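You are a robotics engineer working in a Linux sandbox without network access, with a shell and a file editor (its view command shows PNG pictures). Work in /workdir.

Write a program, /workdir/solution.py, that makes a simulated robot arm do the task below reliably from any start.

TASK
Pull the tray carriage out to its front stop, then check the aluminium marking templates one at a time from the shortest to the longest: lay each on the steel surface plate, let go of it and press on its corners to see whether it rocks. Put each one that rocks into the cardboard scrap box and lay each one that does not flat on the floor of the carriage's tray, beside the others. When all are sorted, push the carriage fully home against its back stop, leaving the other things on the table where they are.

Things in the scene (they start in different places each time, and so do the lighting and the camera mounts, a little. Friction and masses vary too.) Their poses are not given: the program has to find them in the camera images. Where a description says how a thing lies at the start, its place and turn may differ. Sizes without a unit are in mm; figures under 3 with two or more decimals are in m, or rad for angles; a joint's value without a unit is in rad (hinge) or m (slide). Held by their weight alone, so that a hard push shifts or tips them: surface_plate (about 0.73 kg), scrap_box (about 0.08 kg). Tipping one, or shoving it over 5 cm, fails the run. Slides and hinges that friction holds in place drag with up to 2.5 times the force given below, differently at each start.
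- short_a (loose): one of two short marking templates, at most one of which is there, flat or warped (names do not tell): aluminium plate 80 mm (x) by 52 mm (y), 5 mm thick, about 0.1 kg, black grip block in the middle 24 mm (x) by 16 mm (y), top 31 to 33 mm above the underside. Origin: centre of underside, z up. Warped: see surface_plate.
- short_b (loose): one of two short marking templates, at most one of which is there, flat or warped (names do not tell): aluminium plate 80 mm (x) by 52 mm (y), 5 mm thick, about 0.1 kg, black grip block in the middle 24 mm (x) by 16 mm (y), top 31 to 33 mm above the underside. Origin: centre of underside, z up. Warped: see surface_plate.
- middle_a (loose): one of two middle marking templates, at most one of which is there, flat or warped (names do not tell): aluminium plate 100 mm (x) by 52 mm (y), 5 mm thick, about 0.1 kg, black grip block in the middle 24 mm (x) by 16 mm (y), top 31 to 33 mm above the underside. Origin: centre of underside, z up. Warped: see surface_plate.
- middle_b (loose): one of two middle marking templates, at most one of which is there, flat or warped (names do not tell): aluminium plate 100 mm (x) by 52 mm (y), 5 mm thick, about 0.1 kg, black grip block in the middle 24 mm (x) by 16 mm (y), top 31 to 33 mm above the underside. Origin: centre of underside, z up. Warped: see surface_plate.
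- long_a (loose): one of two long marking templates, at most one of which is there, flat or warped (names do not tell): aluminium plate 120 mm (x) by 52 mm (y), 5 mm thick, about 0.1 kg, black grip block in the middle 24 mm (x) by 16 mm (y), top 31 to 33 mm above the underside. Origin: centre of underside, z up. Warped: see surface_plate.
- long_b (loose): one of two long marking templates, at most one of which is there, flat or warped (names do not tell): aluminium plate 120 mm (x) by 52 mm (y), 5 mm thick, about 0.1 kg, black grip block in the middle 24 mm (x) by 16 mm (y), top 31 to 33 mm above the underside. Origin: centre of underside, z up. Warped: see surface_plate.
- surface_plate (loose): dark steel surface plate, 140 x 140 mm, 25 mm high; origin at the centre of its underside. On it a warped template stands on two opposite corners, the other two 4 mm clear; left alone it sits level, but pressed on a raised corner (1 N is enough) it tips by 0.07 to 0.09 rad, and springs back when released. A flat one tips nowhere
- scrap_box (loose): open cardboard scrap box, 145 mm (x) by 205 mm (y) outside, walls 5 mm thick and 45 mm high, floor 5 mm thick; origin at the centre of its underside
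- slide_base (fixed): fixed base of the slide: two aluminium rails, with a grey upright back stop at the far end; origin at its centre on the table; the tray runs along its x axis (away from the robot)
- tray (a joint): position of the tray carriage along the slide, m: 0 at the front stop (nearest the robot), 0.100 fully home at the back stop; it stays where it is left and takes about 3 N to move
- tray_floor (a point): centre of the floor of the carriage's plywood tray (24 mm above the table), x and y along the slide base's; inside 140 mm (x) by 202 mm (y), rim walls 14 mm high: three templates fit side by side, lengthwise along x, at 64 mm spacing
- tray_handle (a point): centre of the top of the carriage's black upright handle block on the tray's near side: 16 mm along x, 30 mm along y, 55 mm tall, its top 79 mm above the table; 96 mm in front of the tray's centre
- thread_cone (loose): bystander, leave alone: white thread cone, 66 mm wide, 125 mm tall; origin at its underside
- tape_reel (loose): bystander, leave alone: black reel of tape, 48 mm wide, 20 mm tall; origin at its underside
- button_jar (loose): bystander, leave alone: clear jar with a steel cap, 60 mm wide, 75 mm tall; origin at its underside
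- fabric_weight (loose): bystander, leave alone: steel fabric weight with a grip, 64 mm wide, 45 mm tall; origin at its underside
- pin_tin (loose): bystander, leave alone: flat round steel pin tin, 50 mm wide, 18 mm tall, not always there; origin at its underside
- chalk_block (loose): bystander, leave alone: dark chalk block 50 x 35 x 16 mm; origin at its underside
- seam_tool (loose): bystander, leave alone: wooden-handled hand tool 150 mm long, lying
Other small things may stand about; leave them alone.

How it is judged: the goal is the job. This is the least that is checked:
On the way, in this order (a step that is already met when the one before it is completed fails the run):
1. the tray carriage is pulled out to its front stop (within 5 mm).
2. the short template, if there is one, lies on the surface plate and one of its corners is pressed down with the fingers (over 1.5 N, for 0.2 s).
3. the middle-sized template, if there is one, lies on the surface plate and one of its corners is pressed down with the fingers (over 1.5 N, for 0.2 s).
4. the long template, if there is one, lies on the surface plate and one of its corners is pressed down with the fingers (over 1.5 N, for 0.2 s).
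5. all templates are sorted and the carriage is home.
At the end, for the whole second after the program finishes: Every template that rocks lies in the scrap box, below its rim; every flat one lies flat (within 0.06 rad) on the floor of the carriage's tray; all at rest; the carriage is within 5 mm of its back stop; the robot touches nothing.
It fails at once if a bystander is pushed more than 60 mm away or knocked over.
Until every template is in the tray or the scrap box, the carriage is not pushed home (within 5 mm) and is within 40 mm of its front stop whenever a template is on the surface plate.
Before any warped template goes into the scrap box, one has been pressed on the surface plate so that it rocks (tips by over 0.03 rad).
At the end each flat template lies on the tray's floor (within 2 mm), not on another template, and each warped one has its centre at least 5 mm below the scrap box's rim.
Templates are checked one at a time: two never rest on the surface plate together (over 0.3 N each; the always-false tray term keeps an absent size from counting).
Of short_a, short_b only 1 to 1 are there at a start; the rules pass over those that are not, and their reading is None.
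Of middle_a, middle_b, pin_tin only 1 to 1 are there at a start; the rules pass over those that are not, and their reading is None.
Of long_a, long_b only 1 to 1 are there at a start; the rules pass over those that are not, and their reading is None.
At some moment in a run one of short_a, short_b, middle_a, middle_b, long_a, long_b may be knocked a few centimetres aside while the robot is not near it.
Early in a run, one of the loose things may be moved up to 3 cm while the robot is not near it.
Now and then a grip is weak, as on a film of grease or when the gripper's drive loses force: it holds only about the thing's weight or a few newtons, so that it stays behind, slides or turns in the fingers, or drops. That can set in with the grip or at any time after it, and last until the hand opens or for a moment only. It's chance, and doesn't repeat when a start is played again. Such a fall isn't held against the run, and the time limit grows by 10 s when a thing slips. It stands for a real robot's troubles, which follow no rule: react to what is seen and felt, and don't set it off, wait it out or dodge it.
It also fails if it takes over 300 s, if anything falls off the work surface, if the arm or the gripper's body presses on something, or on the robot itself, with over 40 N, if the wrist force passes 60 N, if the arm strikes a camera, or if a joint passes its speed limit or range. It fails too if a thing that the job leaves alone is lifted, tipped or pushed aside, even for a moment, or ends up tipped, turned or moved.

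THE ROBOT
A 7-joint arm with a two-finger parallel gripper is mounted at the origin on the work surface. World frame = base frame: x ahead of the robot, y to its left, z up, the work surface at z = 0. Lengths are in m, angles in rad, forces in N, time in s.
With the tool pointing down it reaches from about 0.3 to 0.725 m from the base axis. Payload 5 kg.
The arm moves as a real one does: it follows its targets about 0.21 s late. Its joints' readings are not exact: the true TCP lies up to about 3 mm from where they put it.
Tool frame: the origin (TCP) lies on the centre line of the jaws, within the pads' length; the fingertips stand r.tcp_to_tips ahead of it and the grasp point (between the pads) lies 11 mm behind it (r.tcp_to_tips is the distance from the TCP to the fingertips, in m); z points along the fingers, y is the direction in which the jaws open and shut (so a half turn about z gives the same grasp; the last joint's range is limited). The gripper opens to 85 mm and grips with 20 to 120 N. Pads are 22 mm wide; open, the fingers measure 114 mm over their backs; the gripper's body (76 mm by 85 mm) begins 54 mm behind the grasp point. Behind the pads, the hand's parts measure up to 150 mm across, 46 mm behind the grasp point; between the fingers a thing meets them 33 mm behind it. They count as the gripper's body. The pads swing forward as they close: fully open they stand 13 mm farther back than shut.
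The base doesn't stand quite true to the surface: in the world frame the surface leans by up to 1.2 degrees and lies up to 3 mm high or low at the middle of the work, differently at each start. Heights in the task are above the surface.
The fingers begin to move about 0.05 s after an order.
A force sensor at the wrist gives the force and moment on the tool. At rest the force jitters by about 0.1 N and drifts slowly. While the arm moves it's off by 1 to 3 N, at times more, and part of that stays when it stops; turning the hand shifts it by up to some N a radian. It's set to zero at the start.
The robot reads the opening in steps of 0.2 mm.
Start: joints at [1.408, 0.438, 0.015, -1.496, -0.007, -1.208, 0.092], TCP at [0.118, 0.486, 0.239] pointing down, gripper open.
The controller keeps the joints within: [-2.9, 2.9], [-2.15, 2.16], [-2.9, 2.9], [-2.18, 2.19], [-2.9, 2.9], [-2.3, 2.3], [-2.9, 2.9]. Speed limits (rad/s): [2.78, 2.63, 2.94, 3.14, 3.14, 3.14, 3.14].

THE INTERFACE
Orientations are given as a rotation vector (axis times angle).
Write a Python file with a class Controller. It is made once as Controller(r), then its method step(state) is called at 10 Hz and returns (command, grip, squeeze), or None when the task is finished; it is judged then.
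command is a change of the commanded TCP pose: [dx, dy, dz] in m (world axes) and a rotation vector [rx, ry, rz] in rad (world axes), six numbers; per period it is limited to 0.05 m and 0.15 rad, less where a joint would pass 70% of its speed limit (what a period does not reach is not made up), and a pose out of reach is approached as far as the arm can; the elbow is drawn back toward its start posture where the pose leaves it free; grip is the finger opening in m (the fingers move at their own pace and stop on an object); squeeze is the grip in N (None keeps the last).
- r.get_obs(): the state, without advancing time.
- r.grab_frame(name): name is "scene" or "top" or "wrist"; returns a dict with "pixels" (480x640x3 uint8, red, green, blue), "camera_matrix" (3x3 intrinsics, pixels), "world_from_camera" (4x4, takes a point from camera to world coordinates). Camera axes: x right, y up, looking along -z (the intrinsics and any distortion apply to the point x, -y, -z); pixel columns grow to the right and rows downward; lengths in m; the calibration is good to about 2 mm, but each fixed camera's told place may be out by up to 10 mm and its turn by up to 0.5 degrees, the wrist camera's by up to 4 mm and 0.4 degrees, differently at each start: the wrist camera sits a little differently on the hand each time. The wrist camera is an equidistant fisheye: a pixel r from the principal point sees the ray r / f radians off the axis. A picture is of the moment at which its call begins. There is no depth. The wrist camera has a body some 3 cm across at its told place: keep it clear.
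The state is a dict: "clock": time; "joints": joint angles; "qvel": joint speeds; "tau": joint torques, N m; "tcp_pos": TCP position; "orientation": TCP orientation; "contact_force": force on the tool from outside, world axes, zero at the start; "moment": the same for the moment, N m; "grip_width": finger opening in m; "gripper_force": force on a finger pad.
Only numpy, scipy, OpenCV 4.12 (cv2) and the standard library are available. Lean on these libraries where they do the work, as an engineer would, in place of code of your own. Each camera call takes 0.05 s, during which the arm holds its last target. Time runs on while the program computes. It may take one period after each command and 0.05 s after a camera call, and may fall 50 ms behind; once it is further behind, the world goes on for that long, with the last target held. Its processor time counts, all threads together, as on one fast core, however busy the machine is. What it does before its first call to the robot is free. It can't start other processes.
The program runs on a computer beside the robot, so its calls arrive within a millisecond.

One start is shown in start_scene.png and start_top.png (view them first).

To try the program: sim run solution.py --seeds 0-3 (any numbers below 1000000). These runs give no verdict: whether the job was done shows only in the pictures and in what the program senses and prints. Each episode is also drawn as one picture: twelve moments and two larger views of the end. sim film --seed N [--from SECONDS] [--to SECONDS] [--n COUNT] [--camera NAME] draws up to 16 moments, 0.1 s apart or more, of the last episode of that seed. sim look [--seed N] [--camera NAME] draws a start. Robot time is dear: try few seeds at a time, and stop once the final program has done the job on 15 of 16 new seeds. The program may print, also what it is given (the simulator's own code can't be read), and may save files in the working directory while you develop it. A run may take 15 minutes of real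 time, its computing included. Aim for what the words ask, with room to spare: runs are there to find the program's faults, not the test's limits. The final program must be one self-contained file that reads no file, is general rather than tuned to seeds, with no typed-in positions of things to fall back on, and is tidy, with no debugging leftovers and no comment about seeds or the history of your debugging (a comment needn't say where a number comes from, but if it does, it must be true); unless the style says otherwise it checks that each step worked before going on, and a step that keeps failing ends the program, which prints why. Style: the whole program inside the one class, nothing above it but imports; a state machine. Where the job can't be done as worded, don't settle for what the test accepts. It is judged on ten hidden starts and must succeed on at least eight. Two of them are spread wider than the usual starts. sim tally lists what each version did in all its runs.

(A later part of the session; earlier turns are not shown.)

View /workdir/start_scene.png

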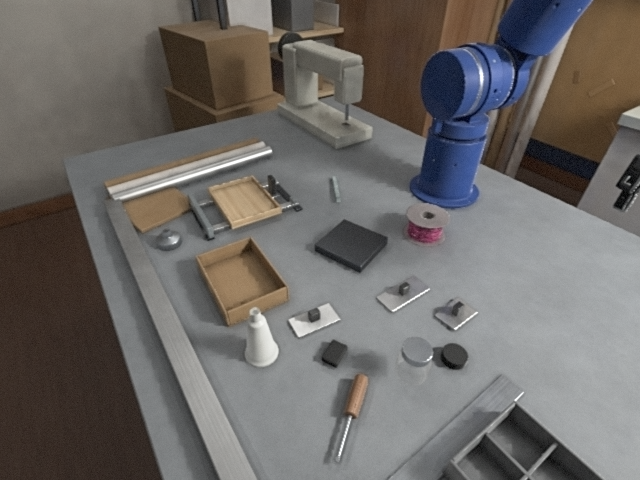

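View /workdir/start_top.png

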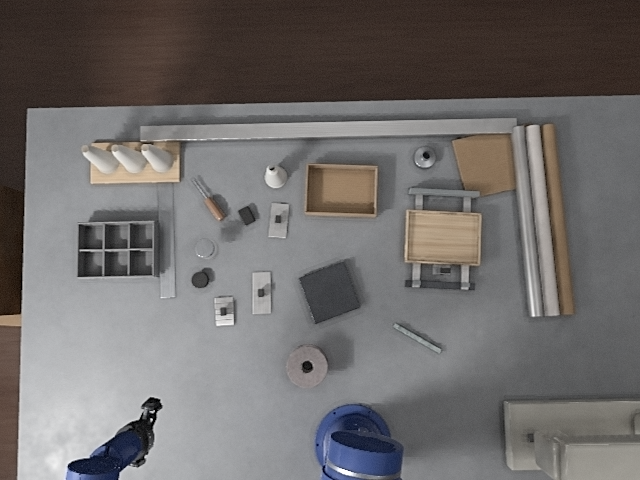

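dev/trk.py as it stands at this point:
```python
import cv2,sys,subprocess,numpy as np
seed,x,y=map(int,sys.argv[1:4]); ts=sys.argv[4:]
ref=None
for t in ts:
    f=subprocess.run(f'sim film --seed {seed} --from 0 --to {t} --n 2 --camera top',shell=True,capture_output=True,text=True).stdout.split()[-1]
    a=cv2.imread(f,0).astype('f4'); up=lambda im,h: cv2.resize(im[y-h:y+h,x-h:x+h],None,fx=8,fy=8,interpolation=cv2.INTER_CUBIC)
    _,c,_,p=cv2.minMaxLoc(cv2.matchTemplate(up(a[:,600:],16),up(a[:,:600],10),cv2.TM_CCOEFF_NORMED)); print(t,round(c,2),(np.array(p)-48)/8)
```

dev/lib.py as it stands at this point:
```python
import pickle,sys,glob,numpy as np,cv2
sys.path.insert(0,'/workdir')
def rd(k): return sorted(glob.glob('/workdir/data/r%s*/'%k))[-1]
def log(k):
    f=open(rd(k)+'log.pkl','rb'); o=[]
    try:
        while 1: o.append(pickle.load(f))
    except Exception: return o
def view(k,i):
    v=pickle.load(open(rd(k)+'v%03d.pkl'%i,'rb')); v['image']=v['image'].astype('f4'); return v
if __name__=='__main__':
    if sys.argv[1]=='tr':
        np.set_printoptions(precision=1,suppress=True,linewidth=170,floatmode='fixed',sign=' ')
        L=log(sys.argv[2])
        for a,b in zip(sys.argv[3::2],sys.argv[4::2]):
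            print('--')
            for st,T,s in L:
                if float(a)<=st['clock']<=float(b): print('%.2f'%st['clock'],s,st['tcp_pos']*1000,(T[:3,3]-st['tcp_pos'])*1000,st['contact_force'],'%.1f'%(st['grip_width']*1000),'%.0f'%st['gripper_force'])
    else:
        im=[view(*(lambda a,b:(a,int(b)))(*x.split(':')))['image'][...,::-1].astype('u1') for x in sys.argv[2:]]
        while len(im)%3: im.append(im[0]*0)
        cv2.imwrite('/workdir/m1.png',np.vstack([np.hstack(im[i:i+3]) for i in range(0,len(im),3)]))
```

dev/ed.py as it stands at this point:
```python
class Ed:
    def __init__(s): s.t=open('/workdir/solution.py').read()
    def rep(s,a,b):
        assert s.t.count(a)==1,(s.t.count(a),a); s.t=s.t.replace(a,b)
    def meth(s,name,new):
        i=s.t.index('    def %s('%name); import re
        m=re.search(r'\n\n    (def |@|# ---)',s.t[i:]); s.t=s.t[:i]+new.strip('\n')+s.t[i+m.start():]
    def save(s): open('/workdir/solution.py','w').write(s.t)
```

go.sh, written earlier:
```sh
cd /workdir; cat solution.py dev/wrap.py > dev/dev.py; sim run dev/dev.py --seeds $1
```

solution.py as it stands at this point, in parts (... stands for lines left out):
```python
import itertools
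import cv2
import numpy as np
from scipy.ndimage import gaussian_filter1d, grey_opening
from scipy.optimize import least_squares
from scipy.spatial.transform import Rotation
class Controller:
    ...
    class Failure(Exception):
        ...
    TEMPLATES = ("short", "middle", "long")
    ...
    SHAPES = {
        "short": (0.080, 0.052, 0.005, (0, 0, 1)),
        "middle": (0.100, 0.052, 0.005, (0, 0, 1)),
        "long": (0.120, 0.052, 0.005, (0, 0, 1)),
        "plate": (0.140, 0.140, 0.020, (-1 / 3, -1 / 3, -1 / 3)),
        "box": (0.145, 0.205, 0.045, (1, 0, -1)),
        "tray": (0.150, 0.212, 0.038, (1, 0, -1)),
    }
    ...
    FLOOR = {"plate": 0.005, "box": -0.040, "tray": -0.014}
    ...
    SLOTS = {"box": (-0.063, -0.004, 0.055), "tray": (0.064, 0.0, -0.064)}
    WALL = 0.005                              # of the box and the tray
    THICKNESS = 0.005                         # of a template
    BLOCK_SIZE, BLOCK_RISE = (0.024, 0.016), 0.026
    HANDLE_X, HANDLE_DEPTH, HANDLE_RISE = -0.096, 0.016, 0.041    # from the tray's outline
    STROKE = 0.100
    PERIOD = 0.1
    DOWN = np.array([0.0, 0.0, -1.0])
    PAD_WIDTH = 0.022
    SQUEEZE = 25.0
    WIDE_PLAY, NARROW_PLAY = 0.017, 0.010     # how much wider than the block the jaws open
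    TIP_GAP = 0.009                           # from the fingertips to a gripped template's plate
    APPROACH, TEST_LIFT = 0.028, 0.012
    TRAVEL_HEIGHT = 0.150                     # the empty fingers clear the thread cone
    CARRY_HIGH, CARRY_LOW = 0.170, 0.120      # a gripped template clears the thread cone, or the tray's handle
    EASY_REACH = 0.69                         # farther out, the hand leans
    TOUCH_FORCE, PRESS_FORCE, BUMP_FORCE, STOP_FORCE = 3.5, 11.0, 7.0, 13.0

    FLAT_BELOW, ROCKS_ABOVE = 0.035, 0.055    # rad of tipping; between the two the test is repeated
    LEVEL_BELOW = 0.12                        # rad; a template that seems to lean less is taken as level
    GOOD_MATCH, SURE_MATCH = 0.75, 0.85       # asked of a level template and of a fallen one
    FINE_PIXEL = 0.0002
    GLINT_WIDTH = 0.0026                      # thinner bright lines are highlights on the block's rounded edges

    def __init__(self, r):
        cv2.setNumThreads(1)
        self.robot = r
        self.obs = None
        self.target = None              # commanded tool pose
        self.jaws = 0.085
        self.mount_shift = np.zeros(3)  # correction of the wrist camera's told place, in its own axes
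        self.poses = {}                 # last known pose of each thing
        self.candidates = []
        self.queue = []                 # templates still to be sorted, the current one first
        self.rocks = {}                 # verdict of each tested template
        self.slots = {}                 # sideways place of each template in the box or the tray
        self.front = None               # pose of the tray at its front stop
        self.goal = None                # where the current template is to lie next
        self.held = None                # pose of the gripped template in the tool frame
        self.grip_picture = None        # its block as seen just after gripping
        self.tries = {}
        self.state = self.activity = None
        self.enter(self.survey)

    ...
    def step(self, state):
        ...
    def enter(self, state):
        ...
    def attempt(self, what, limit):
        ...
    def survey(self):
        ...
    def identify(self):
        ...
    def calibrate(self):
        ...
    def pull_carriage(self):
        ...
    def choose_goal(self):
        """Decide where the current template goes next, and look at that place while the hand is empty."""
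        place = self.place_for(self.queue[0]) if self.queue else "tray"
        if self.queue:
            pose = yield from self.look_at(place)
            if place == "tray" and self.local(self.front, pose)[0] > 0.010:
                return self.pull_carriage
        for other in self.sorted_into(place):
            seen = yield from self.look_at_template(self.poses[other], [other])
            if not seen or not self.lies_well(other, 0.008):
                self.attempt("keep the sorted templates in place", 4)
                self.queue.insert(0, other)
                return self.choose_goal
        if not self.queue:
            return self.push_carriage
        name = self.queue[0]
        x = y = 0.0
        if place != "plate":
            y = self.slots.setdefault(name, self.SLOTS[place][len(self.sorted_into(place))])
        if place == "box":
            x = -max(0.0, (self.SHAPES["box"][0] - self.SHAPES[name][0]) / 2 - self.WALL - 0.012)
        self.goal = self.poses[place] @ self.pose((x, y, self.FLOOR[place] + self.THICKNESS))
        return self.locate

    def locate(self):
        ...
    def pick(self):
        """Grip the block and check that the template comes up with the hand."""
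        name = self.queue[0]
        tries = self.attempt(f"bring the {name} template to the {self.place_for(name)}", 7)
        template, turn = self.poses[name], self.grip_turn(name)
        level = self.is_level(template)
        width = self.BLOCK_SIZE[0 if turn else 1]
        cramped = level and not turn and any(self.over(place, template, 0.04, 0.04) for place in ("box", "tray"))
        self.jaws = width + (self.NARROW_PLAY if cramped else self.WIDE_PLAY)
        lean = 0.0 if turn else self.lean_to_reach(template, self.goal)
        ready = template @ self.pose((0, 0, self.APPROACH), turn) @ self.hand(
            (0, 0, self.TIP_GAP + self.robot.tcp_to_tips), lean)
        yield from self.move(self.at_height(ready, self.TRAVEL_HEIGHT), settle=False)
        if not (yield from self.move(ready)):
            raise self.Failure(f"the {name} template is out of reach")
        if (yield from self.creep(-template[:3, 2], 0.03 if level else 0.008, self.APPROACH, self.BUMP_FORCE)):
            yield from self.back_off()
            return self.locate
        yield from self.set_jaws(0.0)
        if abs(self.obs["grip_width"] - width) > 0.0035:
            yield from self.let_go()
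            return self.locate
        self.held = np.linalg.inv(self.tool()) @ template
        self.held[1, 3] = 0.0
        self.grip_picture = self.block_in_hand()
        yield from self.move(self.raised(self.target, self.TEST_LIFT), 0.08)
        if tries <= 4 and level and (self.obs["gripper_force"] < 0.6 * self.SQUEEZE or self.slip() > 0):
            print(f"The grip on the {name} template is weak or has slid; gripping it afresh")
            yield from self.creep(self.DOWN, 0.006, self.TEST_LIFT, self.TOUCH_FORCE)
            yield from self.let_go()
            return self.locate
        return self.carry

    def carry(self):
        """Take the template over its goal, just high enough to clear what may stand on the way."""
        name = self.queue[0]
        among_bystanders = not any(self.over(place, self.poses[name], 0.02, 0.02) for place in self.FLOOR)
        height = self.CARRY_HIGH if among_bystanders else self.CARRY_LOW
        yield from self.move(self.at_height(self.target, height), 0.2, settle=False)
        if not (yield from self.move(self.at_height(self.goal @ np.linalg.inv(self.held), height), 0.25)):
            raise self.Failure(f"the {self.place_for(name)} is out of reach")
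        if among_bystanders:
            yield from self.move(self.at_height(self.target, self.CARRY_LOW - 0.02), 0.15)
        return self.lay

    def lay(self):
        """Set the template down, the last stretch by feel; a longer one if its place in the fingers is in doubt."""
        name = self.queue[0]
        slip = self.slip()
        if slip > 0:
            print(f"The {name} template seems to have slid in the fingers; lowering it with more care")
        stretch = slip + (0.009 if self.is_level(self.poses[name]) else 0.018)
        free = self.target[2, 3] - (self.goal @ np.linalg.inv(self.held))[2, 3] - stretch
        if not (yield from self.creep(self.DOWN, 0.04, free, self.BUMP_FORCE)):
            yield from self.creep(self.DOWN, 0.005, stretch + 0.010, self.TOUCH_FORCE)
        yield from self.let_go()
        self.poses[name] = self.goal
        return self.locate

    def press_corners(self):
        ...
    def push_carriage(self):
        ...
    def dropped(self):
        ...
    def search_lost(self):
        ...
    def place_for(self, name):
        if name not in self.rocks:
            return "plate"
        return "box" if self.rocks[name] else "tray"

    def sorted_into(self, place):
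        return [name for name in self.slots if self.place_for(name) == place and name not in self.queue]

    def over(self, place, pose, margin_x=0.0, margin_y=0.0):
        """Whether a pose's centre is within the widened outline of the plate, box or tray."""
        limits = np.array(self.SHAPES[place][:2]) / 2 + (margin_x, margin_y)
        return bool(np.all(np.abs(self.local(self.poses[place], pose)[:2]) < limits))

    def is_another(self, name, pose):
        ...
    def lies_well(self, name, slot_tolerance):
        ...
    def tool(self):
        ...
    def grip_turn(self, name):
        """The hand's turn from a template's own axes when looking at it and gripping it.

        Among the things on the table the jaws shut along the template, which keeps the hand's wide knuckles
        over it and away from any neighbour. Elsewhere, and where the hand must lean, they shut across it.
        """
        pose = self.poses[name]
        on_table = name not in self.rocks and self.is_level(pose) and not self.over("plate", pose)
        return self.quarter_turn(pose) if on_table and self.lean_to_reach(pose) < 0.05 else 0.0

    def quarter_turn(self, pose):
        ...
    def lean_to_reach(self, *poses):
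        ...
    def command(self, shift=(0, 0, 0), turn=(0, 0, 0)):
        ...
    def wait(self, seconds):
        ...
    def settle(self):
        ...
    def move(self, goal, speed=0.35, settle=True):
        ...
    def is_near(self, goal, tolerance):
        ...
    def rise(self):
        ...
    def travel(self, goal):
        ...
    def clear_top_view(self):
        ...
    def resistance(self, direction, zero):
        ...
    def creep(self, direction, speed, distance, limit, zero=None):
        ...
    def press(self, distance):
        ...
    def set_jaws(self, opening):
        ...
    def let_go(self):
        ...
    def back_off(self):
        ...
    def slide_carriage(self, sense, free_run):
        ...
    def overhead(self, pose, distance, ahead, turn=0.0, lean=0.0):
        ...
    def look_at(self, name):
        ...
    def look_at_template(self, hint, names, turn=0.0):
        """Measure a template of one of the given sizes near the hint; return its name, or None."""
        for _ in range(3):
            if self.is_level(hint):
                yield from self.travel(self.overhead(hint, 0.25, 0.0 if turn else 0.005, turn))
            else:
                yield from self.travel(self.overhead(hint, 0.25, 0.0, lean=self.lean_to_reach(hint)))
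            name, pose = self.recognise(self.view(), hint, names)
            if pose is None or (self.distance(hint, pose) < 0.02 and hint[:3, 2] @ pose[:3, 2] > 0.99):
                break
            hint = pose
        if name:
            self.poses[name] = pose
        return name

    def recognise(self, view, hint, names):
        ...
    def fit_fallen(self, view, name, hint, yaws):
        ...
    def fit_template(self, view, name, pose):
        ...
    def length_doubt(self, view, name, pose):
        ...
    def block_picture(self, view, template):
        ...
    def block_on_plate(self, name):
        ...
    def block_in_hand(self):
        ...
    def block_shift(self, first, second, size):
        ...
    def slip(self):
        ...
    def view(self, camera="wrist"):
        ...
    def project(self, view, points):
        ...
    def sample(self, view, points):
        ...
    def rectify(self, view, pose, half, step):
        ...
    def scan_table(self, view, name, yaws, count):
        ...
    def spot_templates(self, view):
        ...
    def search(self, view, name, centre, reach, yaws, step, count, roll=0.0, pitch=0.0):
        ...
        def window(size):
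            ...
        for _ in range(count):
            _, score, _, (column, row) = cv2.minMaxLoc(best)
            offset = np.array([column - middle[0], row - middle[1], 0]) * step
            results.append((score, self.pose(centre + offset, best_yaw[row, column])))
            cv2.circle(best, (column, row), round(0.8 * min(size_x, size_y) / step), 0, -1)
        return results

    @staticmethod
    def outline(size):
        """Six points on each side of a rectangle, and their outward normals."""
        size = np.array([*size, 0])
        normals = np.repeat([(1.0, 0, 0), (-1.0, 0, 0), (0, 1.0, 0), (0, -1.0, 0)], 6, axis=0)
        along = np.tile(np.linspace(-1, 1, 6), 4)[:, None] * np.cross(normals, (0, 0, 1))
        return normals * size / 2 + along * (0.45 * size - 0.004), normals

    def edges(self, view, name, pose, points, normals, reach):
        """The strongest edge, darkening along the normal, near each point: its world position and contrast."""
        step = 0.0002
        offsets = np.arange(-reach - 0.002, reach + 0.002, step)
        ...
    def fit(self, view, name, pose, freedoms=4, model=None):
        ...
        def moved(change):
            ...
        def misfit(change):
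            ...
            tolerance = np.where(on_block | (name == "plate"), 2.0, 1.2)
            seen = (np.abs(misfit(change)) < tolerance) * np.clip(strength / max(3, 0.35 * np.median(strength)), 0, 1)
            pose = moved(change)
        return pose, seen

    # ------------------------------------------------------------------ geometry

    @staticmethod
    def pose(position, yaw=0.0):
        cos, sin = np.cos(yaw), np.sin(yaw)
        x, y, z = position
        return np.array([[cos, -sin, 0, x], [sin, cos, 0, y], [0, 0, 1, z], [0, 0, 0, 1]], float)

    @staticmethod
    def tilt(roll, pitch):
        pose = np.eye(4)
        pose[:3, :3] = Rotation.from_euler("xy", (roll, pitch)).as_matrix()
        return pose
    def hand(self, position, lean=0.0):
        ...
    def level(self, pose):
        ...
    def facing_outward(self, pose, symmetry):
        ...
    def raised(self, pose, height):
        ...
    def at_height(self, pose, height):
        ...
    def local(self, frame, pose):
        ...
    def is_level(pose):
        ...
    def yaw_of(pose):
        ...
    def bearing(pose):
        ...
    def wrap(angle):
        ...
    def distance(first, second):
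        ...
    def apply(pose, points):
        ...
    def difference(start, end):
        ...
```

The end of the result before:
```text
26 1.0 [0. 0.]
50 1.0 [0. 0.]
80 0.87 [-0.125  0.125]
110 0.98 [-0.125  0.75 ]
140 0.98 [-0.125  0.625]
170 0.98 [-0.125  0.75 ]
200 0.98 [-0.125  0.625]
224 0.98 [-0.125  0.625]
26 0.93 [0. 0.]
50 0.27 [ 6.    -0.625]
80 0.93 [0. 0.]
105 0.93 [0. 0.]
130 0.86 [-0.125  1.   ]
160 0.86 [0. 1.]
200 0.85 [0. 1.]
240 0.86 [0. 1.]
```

```bash
cd /workdir && python3 dev/trk.py 1001 173 260 55 60 65 70 75 85 90 95 100 105; sim film --seed 1003 --from 108 --to 123 --n 16 --camera wrist
```

```text
55 1.0 [0. 0.]
60 1.0 [0. 0.]
65 0.86 [-0.125  0.125]
70 0.86 [-0.125  0.125]
75 0.87 [-0.125  0.125]
85 0.87 [-0.125  0.125]
90 0.86 [-0.125  0.125]
95 0.41 [ 0.    -0.625]
100 0.51 [0.    0.625]
105 0.98 [-0.125  0.75 ]
picture: /workdir/pics/part_36_1003.png
```

View /workdir/pics/part_36_1003.png

```bash
cd /workdir && sim film --seed 1001 --from 90 --to 105 --n 16 --camera wrist;  sim film --seed 1001 --from 90 --to 105 --n 16 --camera scene
```

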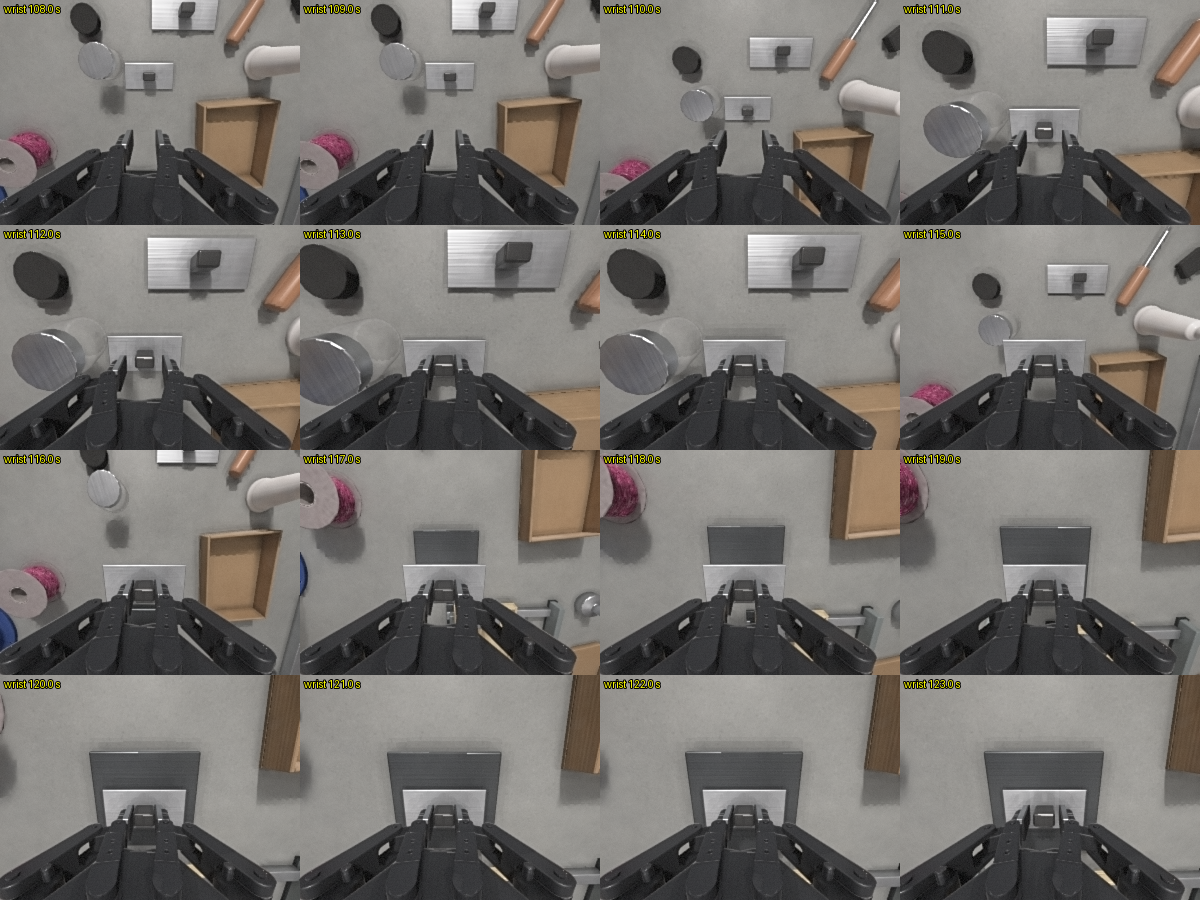

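```text
picture: /workdir/pics/part_37_1001.png
picture: /workdir/pics/part_38_1001.png
```

View /workdir/pics/part_37_1001.png

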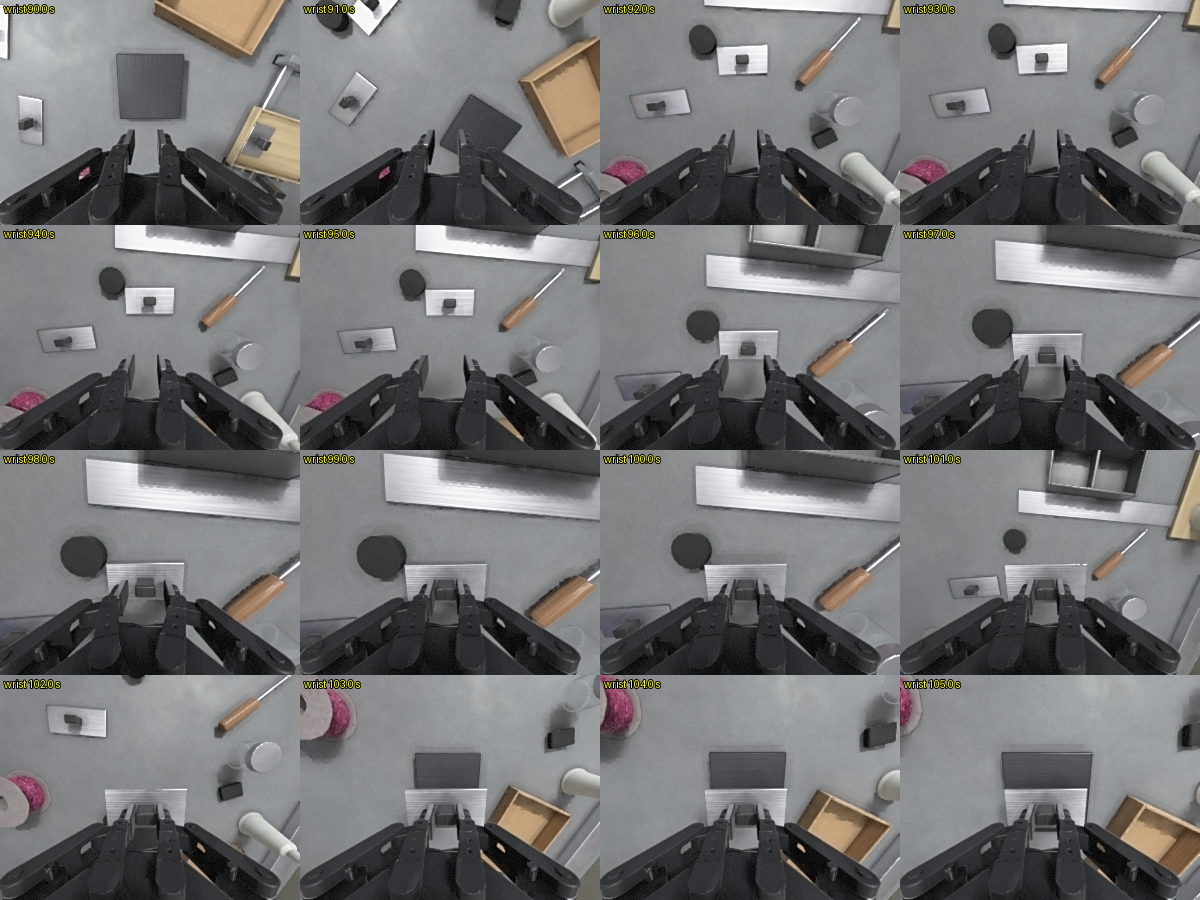

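```bash
cd /workdir && python3 dev/lib.py tr 22700_8bd7 36.2 40.2; cat > dev/off.py <<'E'
import sys,glob,pickle,numpy as np
sys.path[:0]=['/workdir','/workdir/dev']
import lib
from solution import Controller as C
np.set_printoptions(precision=1,suppress=True,floatmode='fixed',sign=' ')
for d in sys.argv[1:]:
    L=lib.log(d); t=np.array([l[0]['clock'] for l in L]); P=np.array([l[0]['tcp_pos'] for l in L])
    for f in sorted(glob.glob(lib.rd(d)+'v*.pkl')):
        v=pickle.load(open(f,'rb'))
        if v['who']=='block_in_hand' and v['state']=='pick':
            T=v['poses'][v['name']]; i=np.searchsorted(t,v['t'])
            if L[i][1][2,3]-T[2,3]>0.03 or P[i,2]-T[2,3]>0.022+P[i-5,2]*0: pass
            if abs(P[i,2]-P[i-4,2])>0.001: continue
            seg=P[i:i+25]; dz=seg[:,2]-P[i,2]; out=[(seg[np.argmin(abs(dz-h)),:2]-P[i,:2])*1000 for h in (.005,.012,.03,.07)]
            print(d,'%5.1f'%v['t'],v['name'][0],'z%3.0f'%(T[2,3]*1000),'tcp-templ',(P[i,:2]-T[:2,3])*1000,'lift',*out)
E
python3 dev/off.py 22452_7c3d 22452_d91c 22452_c126 22452_7f39
```

```text
--
36.23 pick [ 328.6  325.2   43.7] [-0.2 -0.4 -0.4] [-0.4 -0.2 -0.1] 40.9 0
36.33 pick [ 328.7  325.4   43.7] [-0.3 -0.6 -3.2] [-0.5 -0.3 -0.1] 40.9 0
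36.42 pick [ 328.9  325.6   43.7] [-0.5 -0.8 -6.0] [-0.4 -0.1 -0.1] 40.9 0
36.52 pick [ 328.5  325.1   42.8] [-0.1 -0.3 -8.0] [-0.7 -0.4  0.3] 40.9 0
36.62 pick [ 327.9  324.3   40.7] [ 0.5  0.5 -8.6] [-0.7  0.0  0.2] 40.9 0
36.73 pick [ 328.1  324.6   37.9] [ 0.3  0.2 -8.6] [-0.2  0.0 -0.1] 40.9 0
36.83 pick [ 328.2  324.8   35.0] [ 0.2  0.0 -8.6] [-0.4 -0.5  0.0] 40.9 0
36.92 pick [ 328.3  324.9   32.3] [ 0.1 -0.1 -8.7] [-0.5 -0.1  0.2] 40.9 0
37.02 pick [ 328.5  325.1   29.7] [-0.1 -0.3 -8.8] [-0.7 -0.3  0.0] 40.9 0
37.12 pick [ 328.6  325.2   27.0] [-0.2 -0.4 -8.9] [-0.4 -0.4 -0.0] 40.9 0
37.23 pick [ 328.6  325.3   24.2] [-0.2 -0.5 -8.9] [-0.4 -0.4  0.1] 40.9 0
37.33 pick [ 328.6  325.3   21.4] [-0.2 -0.5 -6.1] [-0.8 -0.1  0.0] 40.9 0
37.42 pick [ 328.6  325.2   18.6] [-0.2 -0.5 -3.4] [-0.6 -0.2  0.1] 40.9 0
37.52 pick [ 328.3  324.9   16.6] [ 0.1 -0.1 -1.4] [-0.6 -0.4 -0.2] 40.9 0
37.62 pick [ 328.1  324.6   15.8] [ 0.3  0.2 -0.6] [-0.5 -0.2 -0.1] 40.9 0
37.73 pick [ 328.0  324.5   15.8] [ 0.4  0.3 -0.5] [-0.7 -0.4 -0.2] 35.1 0
37.83 pick [ 328.5  325.1   16.1] [-0.1 -0.3 -0.8] [-1.2 -1.0  4.1] 23.3 29
37.92 pick [ 328.7  325.4   16.1] [-0.3 -0.6  2.3] [-0.5 -0.5  2.4] 23.3 28
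38.08 pick [ 328.8  325.4   16.1] [-0.4 -0.6  8.1] [-1.4 -1.0  5.0] 23.3 29
38.17 pick [ 328.9  325.6   16.2] [-0.5 -0.8 11.1] [-0.4 -0.3 -0.6] 23.3 28
38.27 pick [ 328.7  325.3   16.8] [-0.3 -0.5 10.5] [-0.3 -0.2 -1.1] 23.3 28
38.38 pick [ 327.8  324.2   20.0] [ 0.6  0.5  7.3] [-0.7 -0.3 -0.9] 23.3 28
38.48 pick [ 328.6  325.1   24.4] [-0.2 -0.3  2.8] [-0.9 -0.2 -0.3] 23.3 28
38.58 pick [ 329.0  325.7   27.0] [-0.6 -0.9  0.2] [-0.5 -0.1 -0.3] 23.3 28
38.67 carry [ 328.8  325.5   27.6] [-0.4 -0.7  3.9] [-0.5 -0.1 -0.7] 23.3 28
38.83 carry [ 328.6  325.2   27.8] [-0.2 -0.4 14.7] [-0.4 -0.1 -0.5] 23.3 28
38.92 carry [ 327.9  324.5   28.8] [  0.5   0.3  29.4] [-0.7 -0.3 -1.5] 23.3 28
39.02 carry [ 327.5  323.9   34.1] [  0.9   0.9  42.1] [-0.4 -0.5 -1.8] 23.3 28
39.12 carry [ 327.8  324.2   45.3] [  0.6   0.6  48.8] [-0.6 -0.9 -1.4] 23.3 28
39.23 carry [ 328.4  325.0   60.8] [-0.0 -0.2 48.9] [-0.3 -1.1 -1.2] 23.3 28
39.33 carry [ 328.8  325.6   77.9] [-0.4 -0.8 42.9] [-0.6 -0.3 -1.4] 23.3 28
39.42 carry [ 328.9  326.1   94.8] [-0.5 -1.3 30.2] [-0.6 -0.6 -0.2] 23.3 28
39.52 carry [ 329.1  326.7  109.4] [ 0.4 -4.0 15.6] [-0.2 -0.5  0.1] 23.3 28
39.62 carry [ 329.1  327.0  119.4] [  3.5 -10.5   5.6] [-0.3  0.3 -0.3] 23.3 28
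39.73 carry [ 328.8  326.0  123.5] [  8.8 -19.2   1.5] [-0.5  0.0 -0.3] 23.3 28
39.83 carry [ 329.0  323.9  124.4] [ 15.0 -29.9   0.6] [-1.2  0.4 -1.1] 23.3 28
39.92 carry [ 333.7  319.1  125.5] [ 18.2 -40.5  -0.5] [-0.6  0.5 -0.2] 23.3 28
40.02 carry [ 339.5  307.4  126.1] [ 21.3 -46.5  -1.1] [-0.1  0.2  0.2] 23.3 28
40.12 carry [ 344.5  291.5  125.8] [ 26.2 -50.1  -0.8] [-0.7 -0.6 -1.2] 23.3 28
22452_7c3d  41.8 s z  7 tcp-templ [-0.1  0.2] lift [-2.9  0.0] [-0.1  0.1] [-0.3 -1.7] [ 1.9 -3.9]
22452_7c3d  77.0 s z 34 tcp-templ [ 0.1  0.2] lift [-2.3 -0.6] [-0.5  0.1] [-1.0  0.6] [ 1.4  1.2]
22452_7c3d  98.6 m z  9 tcp-templ [-0.0  0.1] lift [-2.2 -1.1] [-0.2 -0.0] [-0.6 -0.5] [ 1.2 -0.1]
22452_7c3d 133.1 m z 35 tcp-templ [ 0.2 -0.0] lift [-4.1 -0.5] [-0.6  0.2] [-1.0  0.8] [ 2.3  1.5]
22452_7c3d 155.7 l z 10 tcp-templ [-0.3 -0.1] lift [-3.5 -2.1] [ 0.3  0.4] [-0.8 -0.0] [ 0.2  1.7]
22452_7c3d 190.4 l z 35 tcp-templ [ 0.1 -0.1] lift [-2.5 -0.6] [-0.4  0.2] [-0.8  0.5] [ 2.7  1.8]
22452_d91c  40.8 s z  8 tcp-templ [ 0.2  0.2] lift [-1.9 -1.2] [-0.1 -0.3] [-0.1 -1.5] [ 2.3 -2.2]
22452_d91c  76.0 s z 31 tcp-templ [ 0.2 -0.2] lift [-3.1  0.2] [-0.5  0.4] [-1.0  1.0] [ 1.6  1.8]
22452_d91c  95.5 m z  6 tcp-templ [ 0.0  0.1] lift [-1.6 -0.6] [-0.1  0.1] [-0.9 -0.3] [ 1.0  0.4]
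22452_d91c 127.9 m z 30 tcp-templ [ 0.1  0.3] lift [ 1.5  0.1] [-0.1  0.2] [-0.1  0.2] [-0.1  0.2]
22452_d91c 136.7 m z 29 tcp-templ [ 0.4  0.7] lift [-3.5  0.2] [-0.8 -0.9] [-1.2  0.7] [ 1.5  0.5]
22452_d91c 157.7 l z  7 tcp-templ [ 0.0  0.1] lift [-2.6 -0.7] [-0.7 -0.2] [-0.5 -0.9] [ 1.7 -1.6]
22452_d91c 193.5 l z 30 tcp-templ [ 0.0 -0.0] lift [-2.4  0.1] [-0.3  0.2] [-0.9  0.7] [ 1.6  1.8]
22452_c126  39.1 s z 10 tcp-templ [-0.2  0.1] lift [-1.7 -0.0] [ 0.1  0.2] [ 0.2 -1.6] [ 2.9 -3.5]
22452_c126  72.0 s z 30 tcp-templ [ 0.2 -0.1] lift [-3.4  0.2] [-0.9  1.7] [-0.6  2.9] [ 1.7  3.0]
22452_c126  93.1 m z  4 tcp-templ [ 0.2  0.2] lift [-3.0 -0.9] [-1.1 -0.3] [-1.0 -0.4] [ 0.8 -0.3]
22452_c126 123.9 m z 27 tcp-templ [ 0.1 -0.4] lift [-3.1  0.7] [-0.5  0.7] [-1.0  0.9] [ 1.7  1.9]
22452_c126 143.3 l z  6 tcp-templ [ 0.1  0.1] lift [-0.9 -0.6] [-0.0  0.2] [-0.7 -0.6] [ 0.7  0.7]
22452_c126 177.8 l z 29 tcp-templ [ 0.3  0.7] lift [-3.5  0.1] [-0.6 -0.2] [-1.0 -0.2] [ 1.4  0.8]
22452_7f39  72.9 s z 33 tcp-templ [ 0.1  0.2] lift [-4.3 -0.7] [-0.4  0.1] [-1.1  0.8] [ 1.5  1.3]
22452_7f39  93.1 l z  2 tcp-templ [ 0.8  0.7] lift [-3.7 -2.1] [-1.4 -0.9] [-1.4 -1.0] [ 0.7 -0.8]
22452_7f39 127.3 l z 32 tcp-templ [ 0.2  0.6] lift [-3.5  0.1] [-0.4  0.2] [-1.1  0.3] [ 1.5  1.0]
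```

```bash
cd /workdir && python3 - <<'E'
import sys; sys.path[:0]=['/workdir','/workdir/dev']
import lib,numpy as np
np.set_printoptions(precision=1,suppress=True,floatmode='fixed',sign=' ',linewidth=170)
L=lib.log('22452_7c3d')
for a,b in((153.8,157.2),(131.5,134.3),(63,65.5)):
    q0=None
    for st,T,s in L:
        if a<=st['clock']<=b:
            q=st['joints']; q0=q if q0 is None else q0
            print('%.2f'%st['clock'],s[:5],st['tcp_pos']*1000,T[:3,3]*1000,(q-q0)[[1,3,5]]*1000,st['contact_force'])
    print()
E
```

```text
153.80 pick [ 392.3  189.9   55.4] [ 393.3  190.4   55.4] [ 0.0  0.0  0.0] [ 0.2 -0.3  0.0]
153.90 pick [ 393.2  190.5   55.7] [ 393.3  190.4   55.4] [ 0.8  2.8 -0.0] [ 0.3 -0.1 -0.2]
154.00 pick [ 393.5  190.7   55.8] [ 393.3  190.4   55.4] [ 1.7  4.2 -0.0] [ 0.2 -0.1 -0.4]
154.10 pick [ 393.7  190.8   55.8] [ 393.3  190.4   52.6] [ 2.5  5.5 -0.0] [ 0.1 -0.1 -0.3]
154.20 pick [ 393.8  190.9   55.8] [ 393.3  190.4   49.8] [ 3.3  6.7 -0.0] [ 0.2 -0.0 -0.3]
154.30 pick [ 393.3  190.6   54.9] [ 393.3  190.4   47.0] [ 5.8  7.2 -0.0] [ 0.3 -0.0 -0.1]
154.40 pick [ 392.7  190.3   52.9] [ 393.3  190.4   44.2] [ 10.8   7.3   2.7] [ 0.5  0.2 -0.2]
154.50 pick [ 393.2  190.6   50.1] [ 393.3  190.4   41.4] [ 17.3   7.3  10.3] [ 0.2 -0.1 -0.4]
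154.60 pick [ 393.5  190.8   47.4] [ 393.3  190.4   38.6] [ 23.8   7.3  17.5] [ 0.0 -0.1 -0.1]
154.70 pick [ 394.0  191.1   44.8] [ 393.3  190.4   35.8] [ 30.0   7.3  24.7] [ 0.1  0.0 -0.1]
154.80 pick [ 394.4  191.3   42.2] [ 393.3  190.4   33.0] [ 36.2   7.3  31.7] [ 0.2  0.1 -0.1]
154.90 pick [ 394.8  191.5   39.5] [ 393.3  190.4   30.2] [ 42.4   7.3  38.7] [ 0.1 -0.2 -0.1]
155.00 pick [ 395.0  191.7   36.8] [ 393.3  190.4   27.4] [ 48.7   7.3  45.6] [ 0.3  0.1 -0.4]
155.10 pick [ 395.3  191.9   34.1] [ 393.3  190.4   27.4] [ 55.2   7.3  52.4] [ 0.2 -0.0 -0.4]
155.20 pick [ 394.6  191.4   31.1] [ 393.3  190.4   27.4] [ 61.4   5.7  58.9] [ 0.3  0.3 -0.1]
155.30 pick [ 393.5  190.8   28.9] [ 393.3  190.4   27.4] [ 66.1   4.2  62.6] [-0.1 -0.4 -0.6]
155.40 pick [ 393.3  190.6   28.1] [ 393.3  190.4   27.4] [ 68.0   4.2  64.3] [ 0.2 -0.2 -0.4]
155.50 pick [ 393.2  190.6   28.1] [ 393.3  190.4   27.4] [ 68.4   4.1  64.9] [ 0.1 -0.0 -0.3]
155.60 pick [ 393.1  190.5   28.1] [ 393.3  190.4   27.4] [ 68.6   4.2  65.0] [  0.2   0.7  10.4]
155.70 pick [ 393.0  190.3   28.1] [ 393.3  190.4   30.5] [ 68.8   4.2  65.0] [ 1.4  0.7  8.6]
155.85 pick [ 392.7  190.0   28.1] [ 393.3  190.4   36.3] [ 69.1   4.3  65.0] [  1.8   0.8  10.6]
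155.95 pick [ 392.6  189.9   28.2] [ 393.3  190.4   39.4] [ 69.2   4.2  65.0] [ 1.2  0.3  5.3]
156.05 pick [ 391.6  189.3   28.3] [ 393.3  190.4   39.4] [ 69.0   4.2  62.3] [ 0.6 -0.0 -1.3]
156.15 pick [ 389.5  188.1   31.0] [ 393.3  190.4   39.4] [ 63.8   5.5  48.9] [-0.7 -0.1 -1.6]
156.25 pick [ 391.9  189.6   35.8] [ 393.3  190.4   39.4] [ 55.0  10.0  41.9] [ 0.3 -0.2 -1.5]
156.35 pick [ 393.4  190.6   38.7] [ 393.3  190.4   39.4] [ 49.4  12.7  37.9] [ 0.3  0.1 -1.0]
156.45 pick [ 393.4  190.6   39.5] [ 393.3  190.4   39.4] [ 48.3  13.5  35.8] [ 0.1  0.0 -1.4]
156.55 carry [ 393.2  190.6   39.6] [ 393.3  190.4   44.1] [ 48.3  14.2  34.6] [ 0.0  0.1 -1.4]
156.70 carry [ 393.3  190.6   40.0] [ 393.3  190.4   56.4] [ 48.3  15.4  33.1] [ 0.2 -0.0 -1.3]
156.80 carry [ 392.5  190.1   41.1] [ 393.3  190.4   73.1] [ 46.5  16.8  26.6] [ 0.0 -0.1 -1.7]
156.90 carry [ 391.8  189.8   47.0] [ 393.3  190.4   91.3] [ 35.1  20.6   8.6] [-0.0 -0.3 -2.7]
157.00 carry [ 392.2  190.2   59.1] [ 393.3  190.4  108.0] [ 11.3  28.3 -21.6] [ 0.9  0.0 -1.9]
157.10 carry [ 392.8  191.1   75.2] [ 393.3  190.4  120.3] [-19.7  39.2 -60.4] [ 0.4  0.1 -1.7]
157.20 carry [ 393.1  192.0   92.1] [ 393.3  190.4  125.0] [ -51.4   52.2 -102.6] [-0.1 -0.7 -0.9]

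131.55 pick [ 464.1   48.1   81.1] [ 463.4   47.9   74.4] [ 0.0  0.0  0.0] [ 0.6 -0.5 -0.3]
131.65 pick [ 464.5   48.4   80.4] [ 463.4   47.9   71.6] [ 1.1 -0.8  3.4] [ 0.9 -0.6 -0.1]
131.75 pick [ 464.2   48.5   78.0] [ 463.4   47.9   68.8] [ 5.4 -2.4  8.6] [ 0.7 -0.5 -0.5]
131.85 pick [ 463.7   48.4   74.8] [ 463.4   47.9   66.0] [11.5 -4.2 14.8] [ 0.8 -0.5 -0.4]
131.95 pick [ 463.5   48.5   71.7] [ 463.4   47.9   63.2] [17.2 -5.9 21.4] [ 0.7 -0.7 -0.4]
132.05 pick [ 463.5   48.5   68.9] [ 463.4   47.9   60.4] [22.3 -7.6 28.2] [ 0.7 -0.4 -0.4]
132.15 pick [ 463.6   48.5   66.2] [ 463.4   47.9   57.6] [27.3 -9.2 34.9] [ 0.8 -0.4  0.1]
132.25 pick [ 463.6   48.6   63.5] [ 463.4   47.9   54.8] [ 32.4 -10.8  41.8] [ 0.9 -0.3 -0.0]
132.35 pick [ 463.6   48.6   60.7] [ 463.4   47.9   52.0] [ 37.6 -12.3  48.6] [ 0.6 -0.5 -0.2]
132.45 pick [ 463.6   48.6   57.9] [ 463.4   47.9   52.0] [ 43.0 -13.8  55.3] [ 0.8 -0.3 -0.1]
132.55 pick [ 463.5   48.6   55.1] [ 463.4   47.9   52.0] [ 48.3 -15.2  61.8] [ 0.8 -0.5 -0.1]
132.65 pick [ 463.2   48.6   53.2] [ 463.4   47.9   52.0] [ 52.0 -16.1  65.6] [ 0.5 -0.5 -0.2]
132.75 pick [ 463.4   48.7   52.5] [ 463.4   47.9   52.0] [ 53.4 -16.2  67.4] [ 0.6 -0.5 -0.4]
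132.85 pick [ 463.6   48.8   52.4] [ 463.4   47.9   52.0] [ 53.5 -16.2  68.1] [ 0.5 -0.6 -0.2]
132.95 pick [ 463.6   48.7   52.5] [ 463.4   47.9   52.0] [ 53.5 -16.2  68.4] [ 1.0  0.3  2.4]
133.05 pick [ 463.6   47.8   52.6] [ 463.4   47.9   55.1] [ 53.5 -16.2  68.3] [ 0.6 -0.3 -0.2]
133.20 pick [ 463.5   47.5   52.7] [ 463.4   47.9   60.9] [ 53.5 -16.3  68.4] [ 0.8 -0.7 -1.1]
133.30 pick [ 463.4   48.0   52.7] [ 463.4   47.9   64.0] [ 53.5 -16.3  68.3] [ 0.8 -0.8 -1.3]
133.40 pick [ 462.3   48.0   52.9] [ 463.4   47.9   64.0] [ 53.2 -16.3  65.2] [ 1.0 -1.1 -2.0]
133.50 pick [ 459.5   47.4   55.4] [ 463.4   47.9   64.0] [ 48.0 -16.3  53.0] [ 0.5 -0.8 -1.7]
133.60 pick [ 460.9   47.6   59.9] [ 463.4   47.9   64.0] [ 39.4 -13.9  46.4] [ 0.7 -0.5 -1.4]
133.70 pick [ 463.0   48.1   63.2] [ 463.4   47.9   64.0] [ 34.1 -10.7  43.0] [ 1.0 -0.8 -0.9]
133.80 carry [ 463.4   48.2   64.0] [ 463.4   47.9   70.3] [32.8 -9.6 41.1] [ 0.8 -0.7 -1.2]
133.95 carry [ 463.0   48.0   64.1] [ 463.4   47.9   85.5] [32.8 -9.0 39.1] [ 0.9 -0.6 -1.4]
134.05 carry [ 462.2   47.9   66.1] [ 463.4   47.9  103.5] [29.6 -7.0 30.9] [ 0.9 -0.8 -1.8]
134.15 carry [ 461.7   48.1   73.9] [ 463.4   47.9  118.7] [15.9 -1.0  9.4] [ 0.7 -0.8 -1.6]
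134.25 carry [ 462.6   48.6   87.9] [ 463.4   47.9  125.0] [ -8.8   9.7 -23.5] [ 1.0 -1.0 -1.3]

63.00 press [ 423.2   35.3   52.0] [ 424.1   34.3   50.8] [ 0.0  0.0  0.0] [ 0.7 -0.5 -0.2]
63.10 press [ 423.1   35.3   51.9] [ 424.1   34.3   50.4] [-0.0 -0.3 -0.0] [ 0.6 -0.5  0.0]
63.20 press [ 423.9   35.0   51.8] [ 424.1   34.3   50.0] [ 0.0 -0.6  2.9] [ 0.8 -0.6  0.1]
63.30 press [ 424.2   34.8   51.7] [ 424.1   34.3   49.6] [ 0.0 -0.9  4.2] [ 0.8 -0.6  0.1]
63.40 press [ 424.5   34.7   51.7] [ 424.1   34.3   49.2] [-0.1 -1.2  5.5] [ 0.9 -0.6 -0.0]
63.50 press [ 424.8   34.8   51.6] [ 424.1   34.3   48.8] [-0.0 -1.6  6.7] [ 0.8 -0.6  0.1]
63.60 press [ 425.0   34.9   51.5] [ 424.1   34.3   48.4] [ 0.0 -1.8  7.9] [ 0.7 -0.7  0.0]
63.70 press [ 425.3   34.9   51.4] [ 424.1   34.3   48.0] [-0.0 -2.1  9.1] [ 0.8 -0.7  0.2]
63.80 press [ 425.5   35.0   51.3] [ 424.1   34.3   47.6] [ 0.0 -2.4 10.2] [ 0.7 -0.6  0.1]
63.90 press [ 425.4   34.9   50.8] [ 424.1   34.3   47.2] [ 1.1 -2.6 11.3] [ 0.7 -0.8 -0.2]
64.00 press [ 424.8   34.8   49.5] [ 424.1   34.3   46.8] [ 4.0 -2.9 12.4] [ 0.7 -0.5 -0.1]
64.10 press [ 424.3   34.7   48.4] [ 424.1   34.3   46.4] [ 6.5 -3.2 13.4] [ 0.6 -0.4 -0.1]
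64.20 press [ 424.2   34.6   47.7] [ 424.1   34.3   46.0] [ 7.9 -3.5 14.4] [ 0.6 -0.5 -0.0]
64.30 press [ 424.2   34.6   47.4] [ 424.1   34.3   45.6] [ 8.6 -3.7 15.5] [ 0.6 -0.7  0.0]
64.40 press [ 424.2   34.6   47.0] [ 424.1   34.3   45.2] [ 9.3 -4.0 16.6] [ 0.7 -0.7 -0.0]
64.50 press [ 424.2   34.6   46.6] [ 424.1   34.3   44.8] [10.2 -4.2 17.6] [ 0.6 -0.8 -0.0]
64.60 press [ 424.2   34.6   46.1] [ 424.1   34.3   44.4] [11.1 -4.5 18.7] [ 0.7 -0.6 -0.2]
64.70 press [ 424.2   34.6   45.7] [ 424.1   34.3   44.0] [11.9 -4.7 19.7] [ 0.8 -0.6  0.0]
64.80 press [ 424.2   34.6   45.3] [ 424.1   34.3   43.6] [12.7 -4.9 20.8] [ 0.8 -0.5 -0.1]
64.90 press [ 424.2   34.6   44.9] [ 424.1   34.3   43.2] [13.5 -5.2 21.8] [ 0.7 -0.5 -0.2]
65.00 press [ 424.2   34.6   44.5] [ 424.1   34.3   42.8] [14.3 -5.4 22.8] [ 0.8 -0.6 -0.2]
65.10 press [ 424.2   34.5   44.1] [ 424.1   34.3   42.4] [15.1 -5.7 23.9] [ 0.6 -0.5 -0.1]
65.20 press [ 424.2   34.5   43.7] [ 424.1   34.3   42.0] [15.9 -5.9 24.9] [ 0.6 -0.3 -0.2]
65.30 press [ 424.2   34.5   43.3] [ 424.1   34.3   41.6] [16.7 -6.1 26.0] [ 0.5 -0.4 -0.2]
65.40 press [ 424.2   34.5   42.9] [ 424.1   34.3   41.2] [17.5 -6.3 27.0] [ 0.6 -0.5 -0.2]
65.50 press [ 424.2   34.5   42.5] [ 424.1   34.3   40.8] [18.3 -6.5 28.0] [ 0.7 -0.5 -0.1]
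```

```bash
cd /workdir && cat > dev/e9.py <<'E'
import sys; sys.path.insert(0,'/workdir/dev')
from ed import Ed
e=Ed()
e.rep('''        self.goal = None                # where the current template is to lie next
''','''        self.goal = None                # where the current template is to lie next
        self.landing = None             # where the gripped template is to be set down
''')
e.rep('''        self.goal = self.poses[place] @ self.pose((x, y, self.FLOOR[place] + self.THICKNESS))
''','''        self.goal = self.lying_in(place, x, y)
''')
e.rep('''        level = self.is_level(template)
        width =''','''        level = self.is_level(template)
        self.landing = self.goal
        if self.has_rolled(template):
            print(f"The {name} template has rolled off an edge; setting it upright on the plate")
            fingertips = self.pose((0, 0, self.TIP_GAP))
            template = template @ fingertips @ self.tilt(-self.roll_of(template), 0) @ np.linalg.inv(fingertips)
            self.landing = self.lying_in("plate")
        width =''')
e.rep('''self.lean_to_reach(template, self.goal)''','''self.lean_to_reach(template, self.landing)''')
e.rep('''        yield from self.move(self.raised(self.target, self.TEST_LIFT), 0.08)
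''','''        # A brisk start would swing the template into anything that it lies against.
        if (yield from self.creep(-self.DOWN, 0.012, self.TEST_LIFT, self.SNAG_FORCE)):
            yield from self.let_go()
            return self.locate
''')
e.rep('''    TOUCH_FORCE, PRESS_FORCE, BUMP_FORCE, STOP_FORCE = 3.5, 11.0, 7.0, 13.0
''','''    TOUCH_FORCE, PRESS_FORCE, BUMP_FORCE, STOP_FORCE, SNAG_FORCE = 3.5, 11.0, 7.0, 13.0, 25.0
''')
e.rep("self.at_height(self.goal @ np.linalg.inv(self.held), height)","self.at_height(self.landing @ np.linalg.inv(self.held), height)")
e.rep("(self.goal @ np.linalg.inv(self.held))[2, 3]","(self.landing @ np.linalg.inv(self.held))[2, 3]")
e.rep("self.poses[name] = self.goal","self.poses[name] = self.landing")
e.rep('''    def over(self, place''','''    def lying_in(self, place, x=0.0, y=0.0):
        """The pose of a template that lies on the floor of the plate, box or tray."""
        return self.poses[place] @ self.pose((x, y, self.FLOOR[place] + self.THICKNESS))

    def has_rolled(self, pose):
        """Whether a template on the table leans well over to one side."""
        return abs(self.roll_of(pose)) > 0.25 and not self.over("box", pose) and not self.over("tray", pose)

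    def over(self, place''')
e.rep('''        over it and away from any neighbour. Elsewhere, and where the hand must lean, they shut across it.
''','''        over it and away from any neighbour, and lets the hand stay upright if the template has rolled.
        Elsewhere, and where the hand must lean, they shut across it.
''')
e.rep('''        return self.quarter_turn(pose) if on_table and self.lean_to_reach(pose) < 0.05 else 0.0
''','''        lengthwise = self.has_rolled(pose) or (on_table and self.lean_to_reach(pose) < 0.05)
        return self.quarter_turn(pose) if lengthwise else 0.0
''')
e.rep('''            if self.is_level(hint):
                yield from self.travel(self.overhead(hint, 0.25, 0.0 if turn else 0.005, turn))
''','''            if self.is_level(hint) or self.has_rolled(hint):
                yield from self.travel(self.overhead(self.level(hint), 0.25, 0.0 if turn else 0.005, turn))
''')
e.rep('''            if pose is None or (self.distance(hint, pose) < 0.02 and hint[:3, 2] @ pose[:3, 2] > 0.99):
                break
''','''            if pose is None or (self.distance(hint, pose) < 0.02 and hint[:3, 2] @ pose[:3, 2] > 0.99):
                break
            if self.has_rolled(pose):
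                break       # what it leans against may hide it from another viewpoint
''')
e.rep('''    @staticmethod
    def bearing(''','''    @staticmethod
    def roll_of(pose):
        return np.arctan2(pose[2, 1], pose[2, 2])

    @staticmethod
    def bearing(''')
e.save()
E
python3 dev/e9.py && bash dev/go.sh 1000,1003
```

```text
seed 1000: ran (258.67 s, 6.62 s of it while the program computed)
  peaks (forces smoothed over 0.04 s; joint_speed as a share of its limit): {'wrist_N': 28.82, 'joint_speed': 0.4}
  printed:
    /workdir/data/r23672_298a
    Templates: short, middle, long
    The short template tips by 0.092 rad: it rocks
    The short template has rolled off an edge; setting it upright on the plate
    The short template lies in the box
    The middle template tips by 0.087 rad: it rocks
    The middle template lies in the box
    The long template tips by 0.007 rad: it is flat
    The grip on the long template is weak or has slid; gripping it afresh
    The long template lies in the tray
    All templates are sorted and the carriage is home
    t=257.3 mount [ 0.     -0.0005 -0.0001] {'bring the short template to the box': 2, 'bring the long template to the tray': 2} {'pull_carriage': 22, 'pick': 29, 'lay': 25, 'press_corners': 19, 'push_carriage': 24}
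seed 1003: ran (218.14 s, 1.39 s of it while the program computed)
  peaks (forces smoothed over 0.04 s; joint_speed as a share of its limit): {'wrist_N': 27.39, 'joint_speed': 0.39}
  printed:
    /workdir/data/r23672_4a31
    Templates: short, middle, long
    The short template tips by 0.015 rad: it is flat
    The short template lies in the tray
    The middle template tips by 0.007 rad: it is flat
    The middle template lies in the tray
    The long template tips by 0.007 rad: it is flat
    The long template lies in the tray
    All templates are sorted and the carriage is home
    t=216.8 mount [0.0004 0.0027 0.0007] {} {'pull_carriage': 23, 'pick': 19, 'lay': 29, 'press_corners': 19, 'push_carriage': 25}
seed 1000 drawn, picture: /workdir/pics/film_39_1000.png
seed 1003 drawn, picture: /workdir/pics/film_39_1003.png
2 run
```

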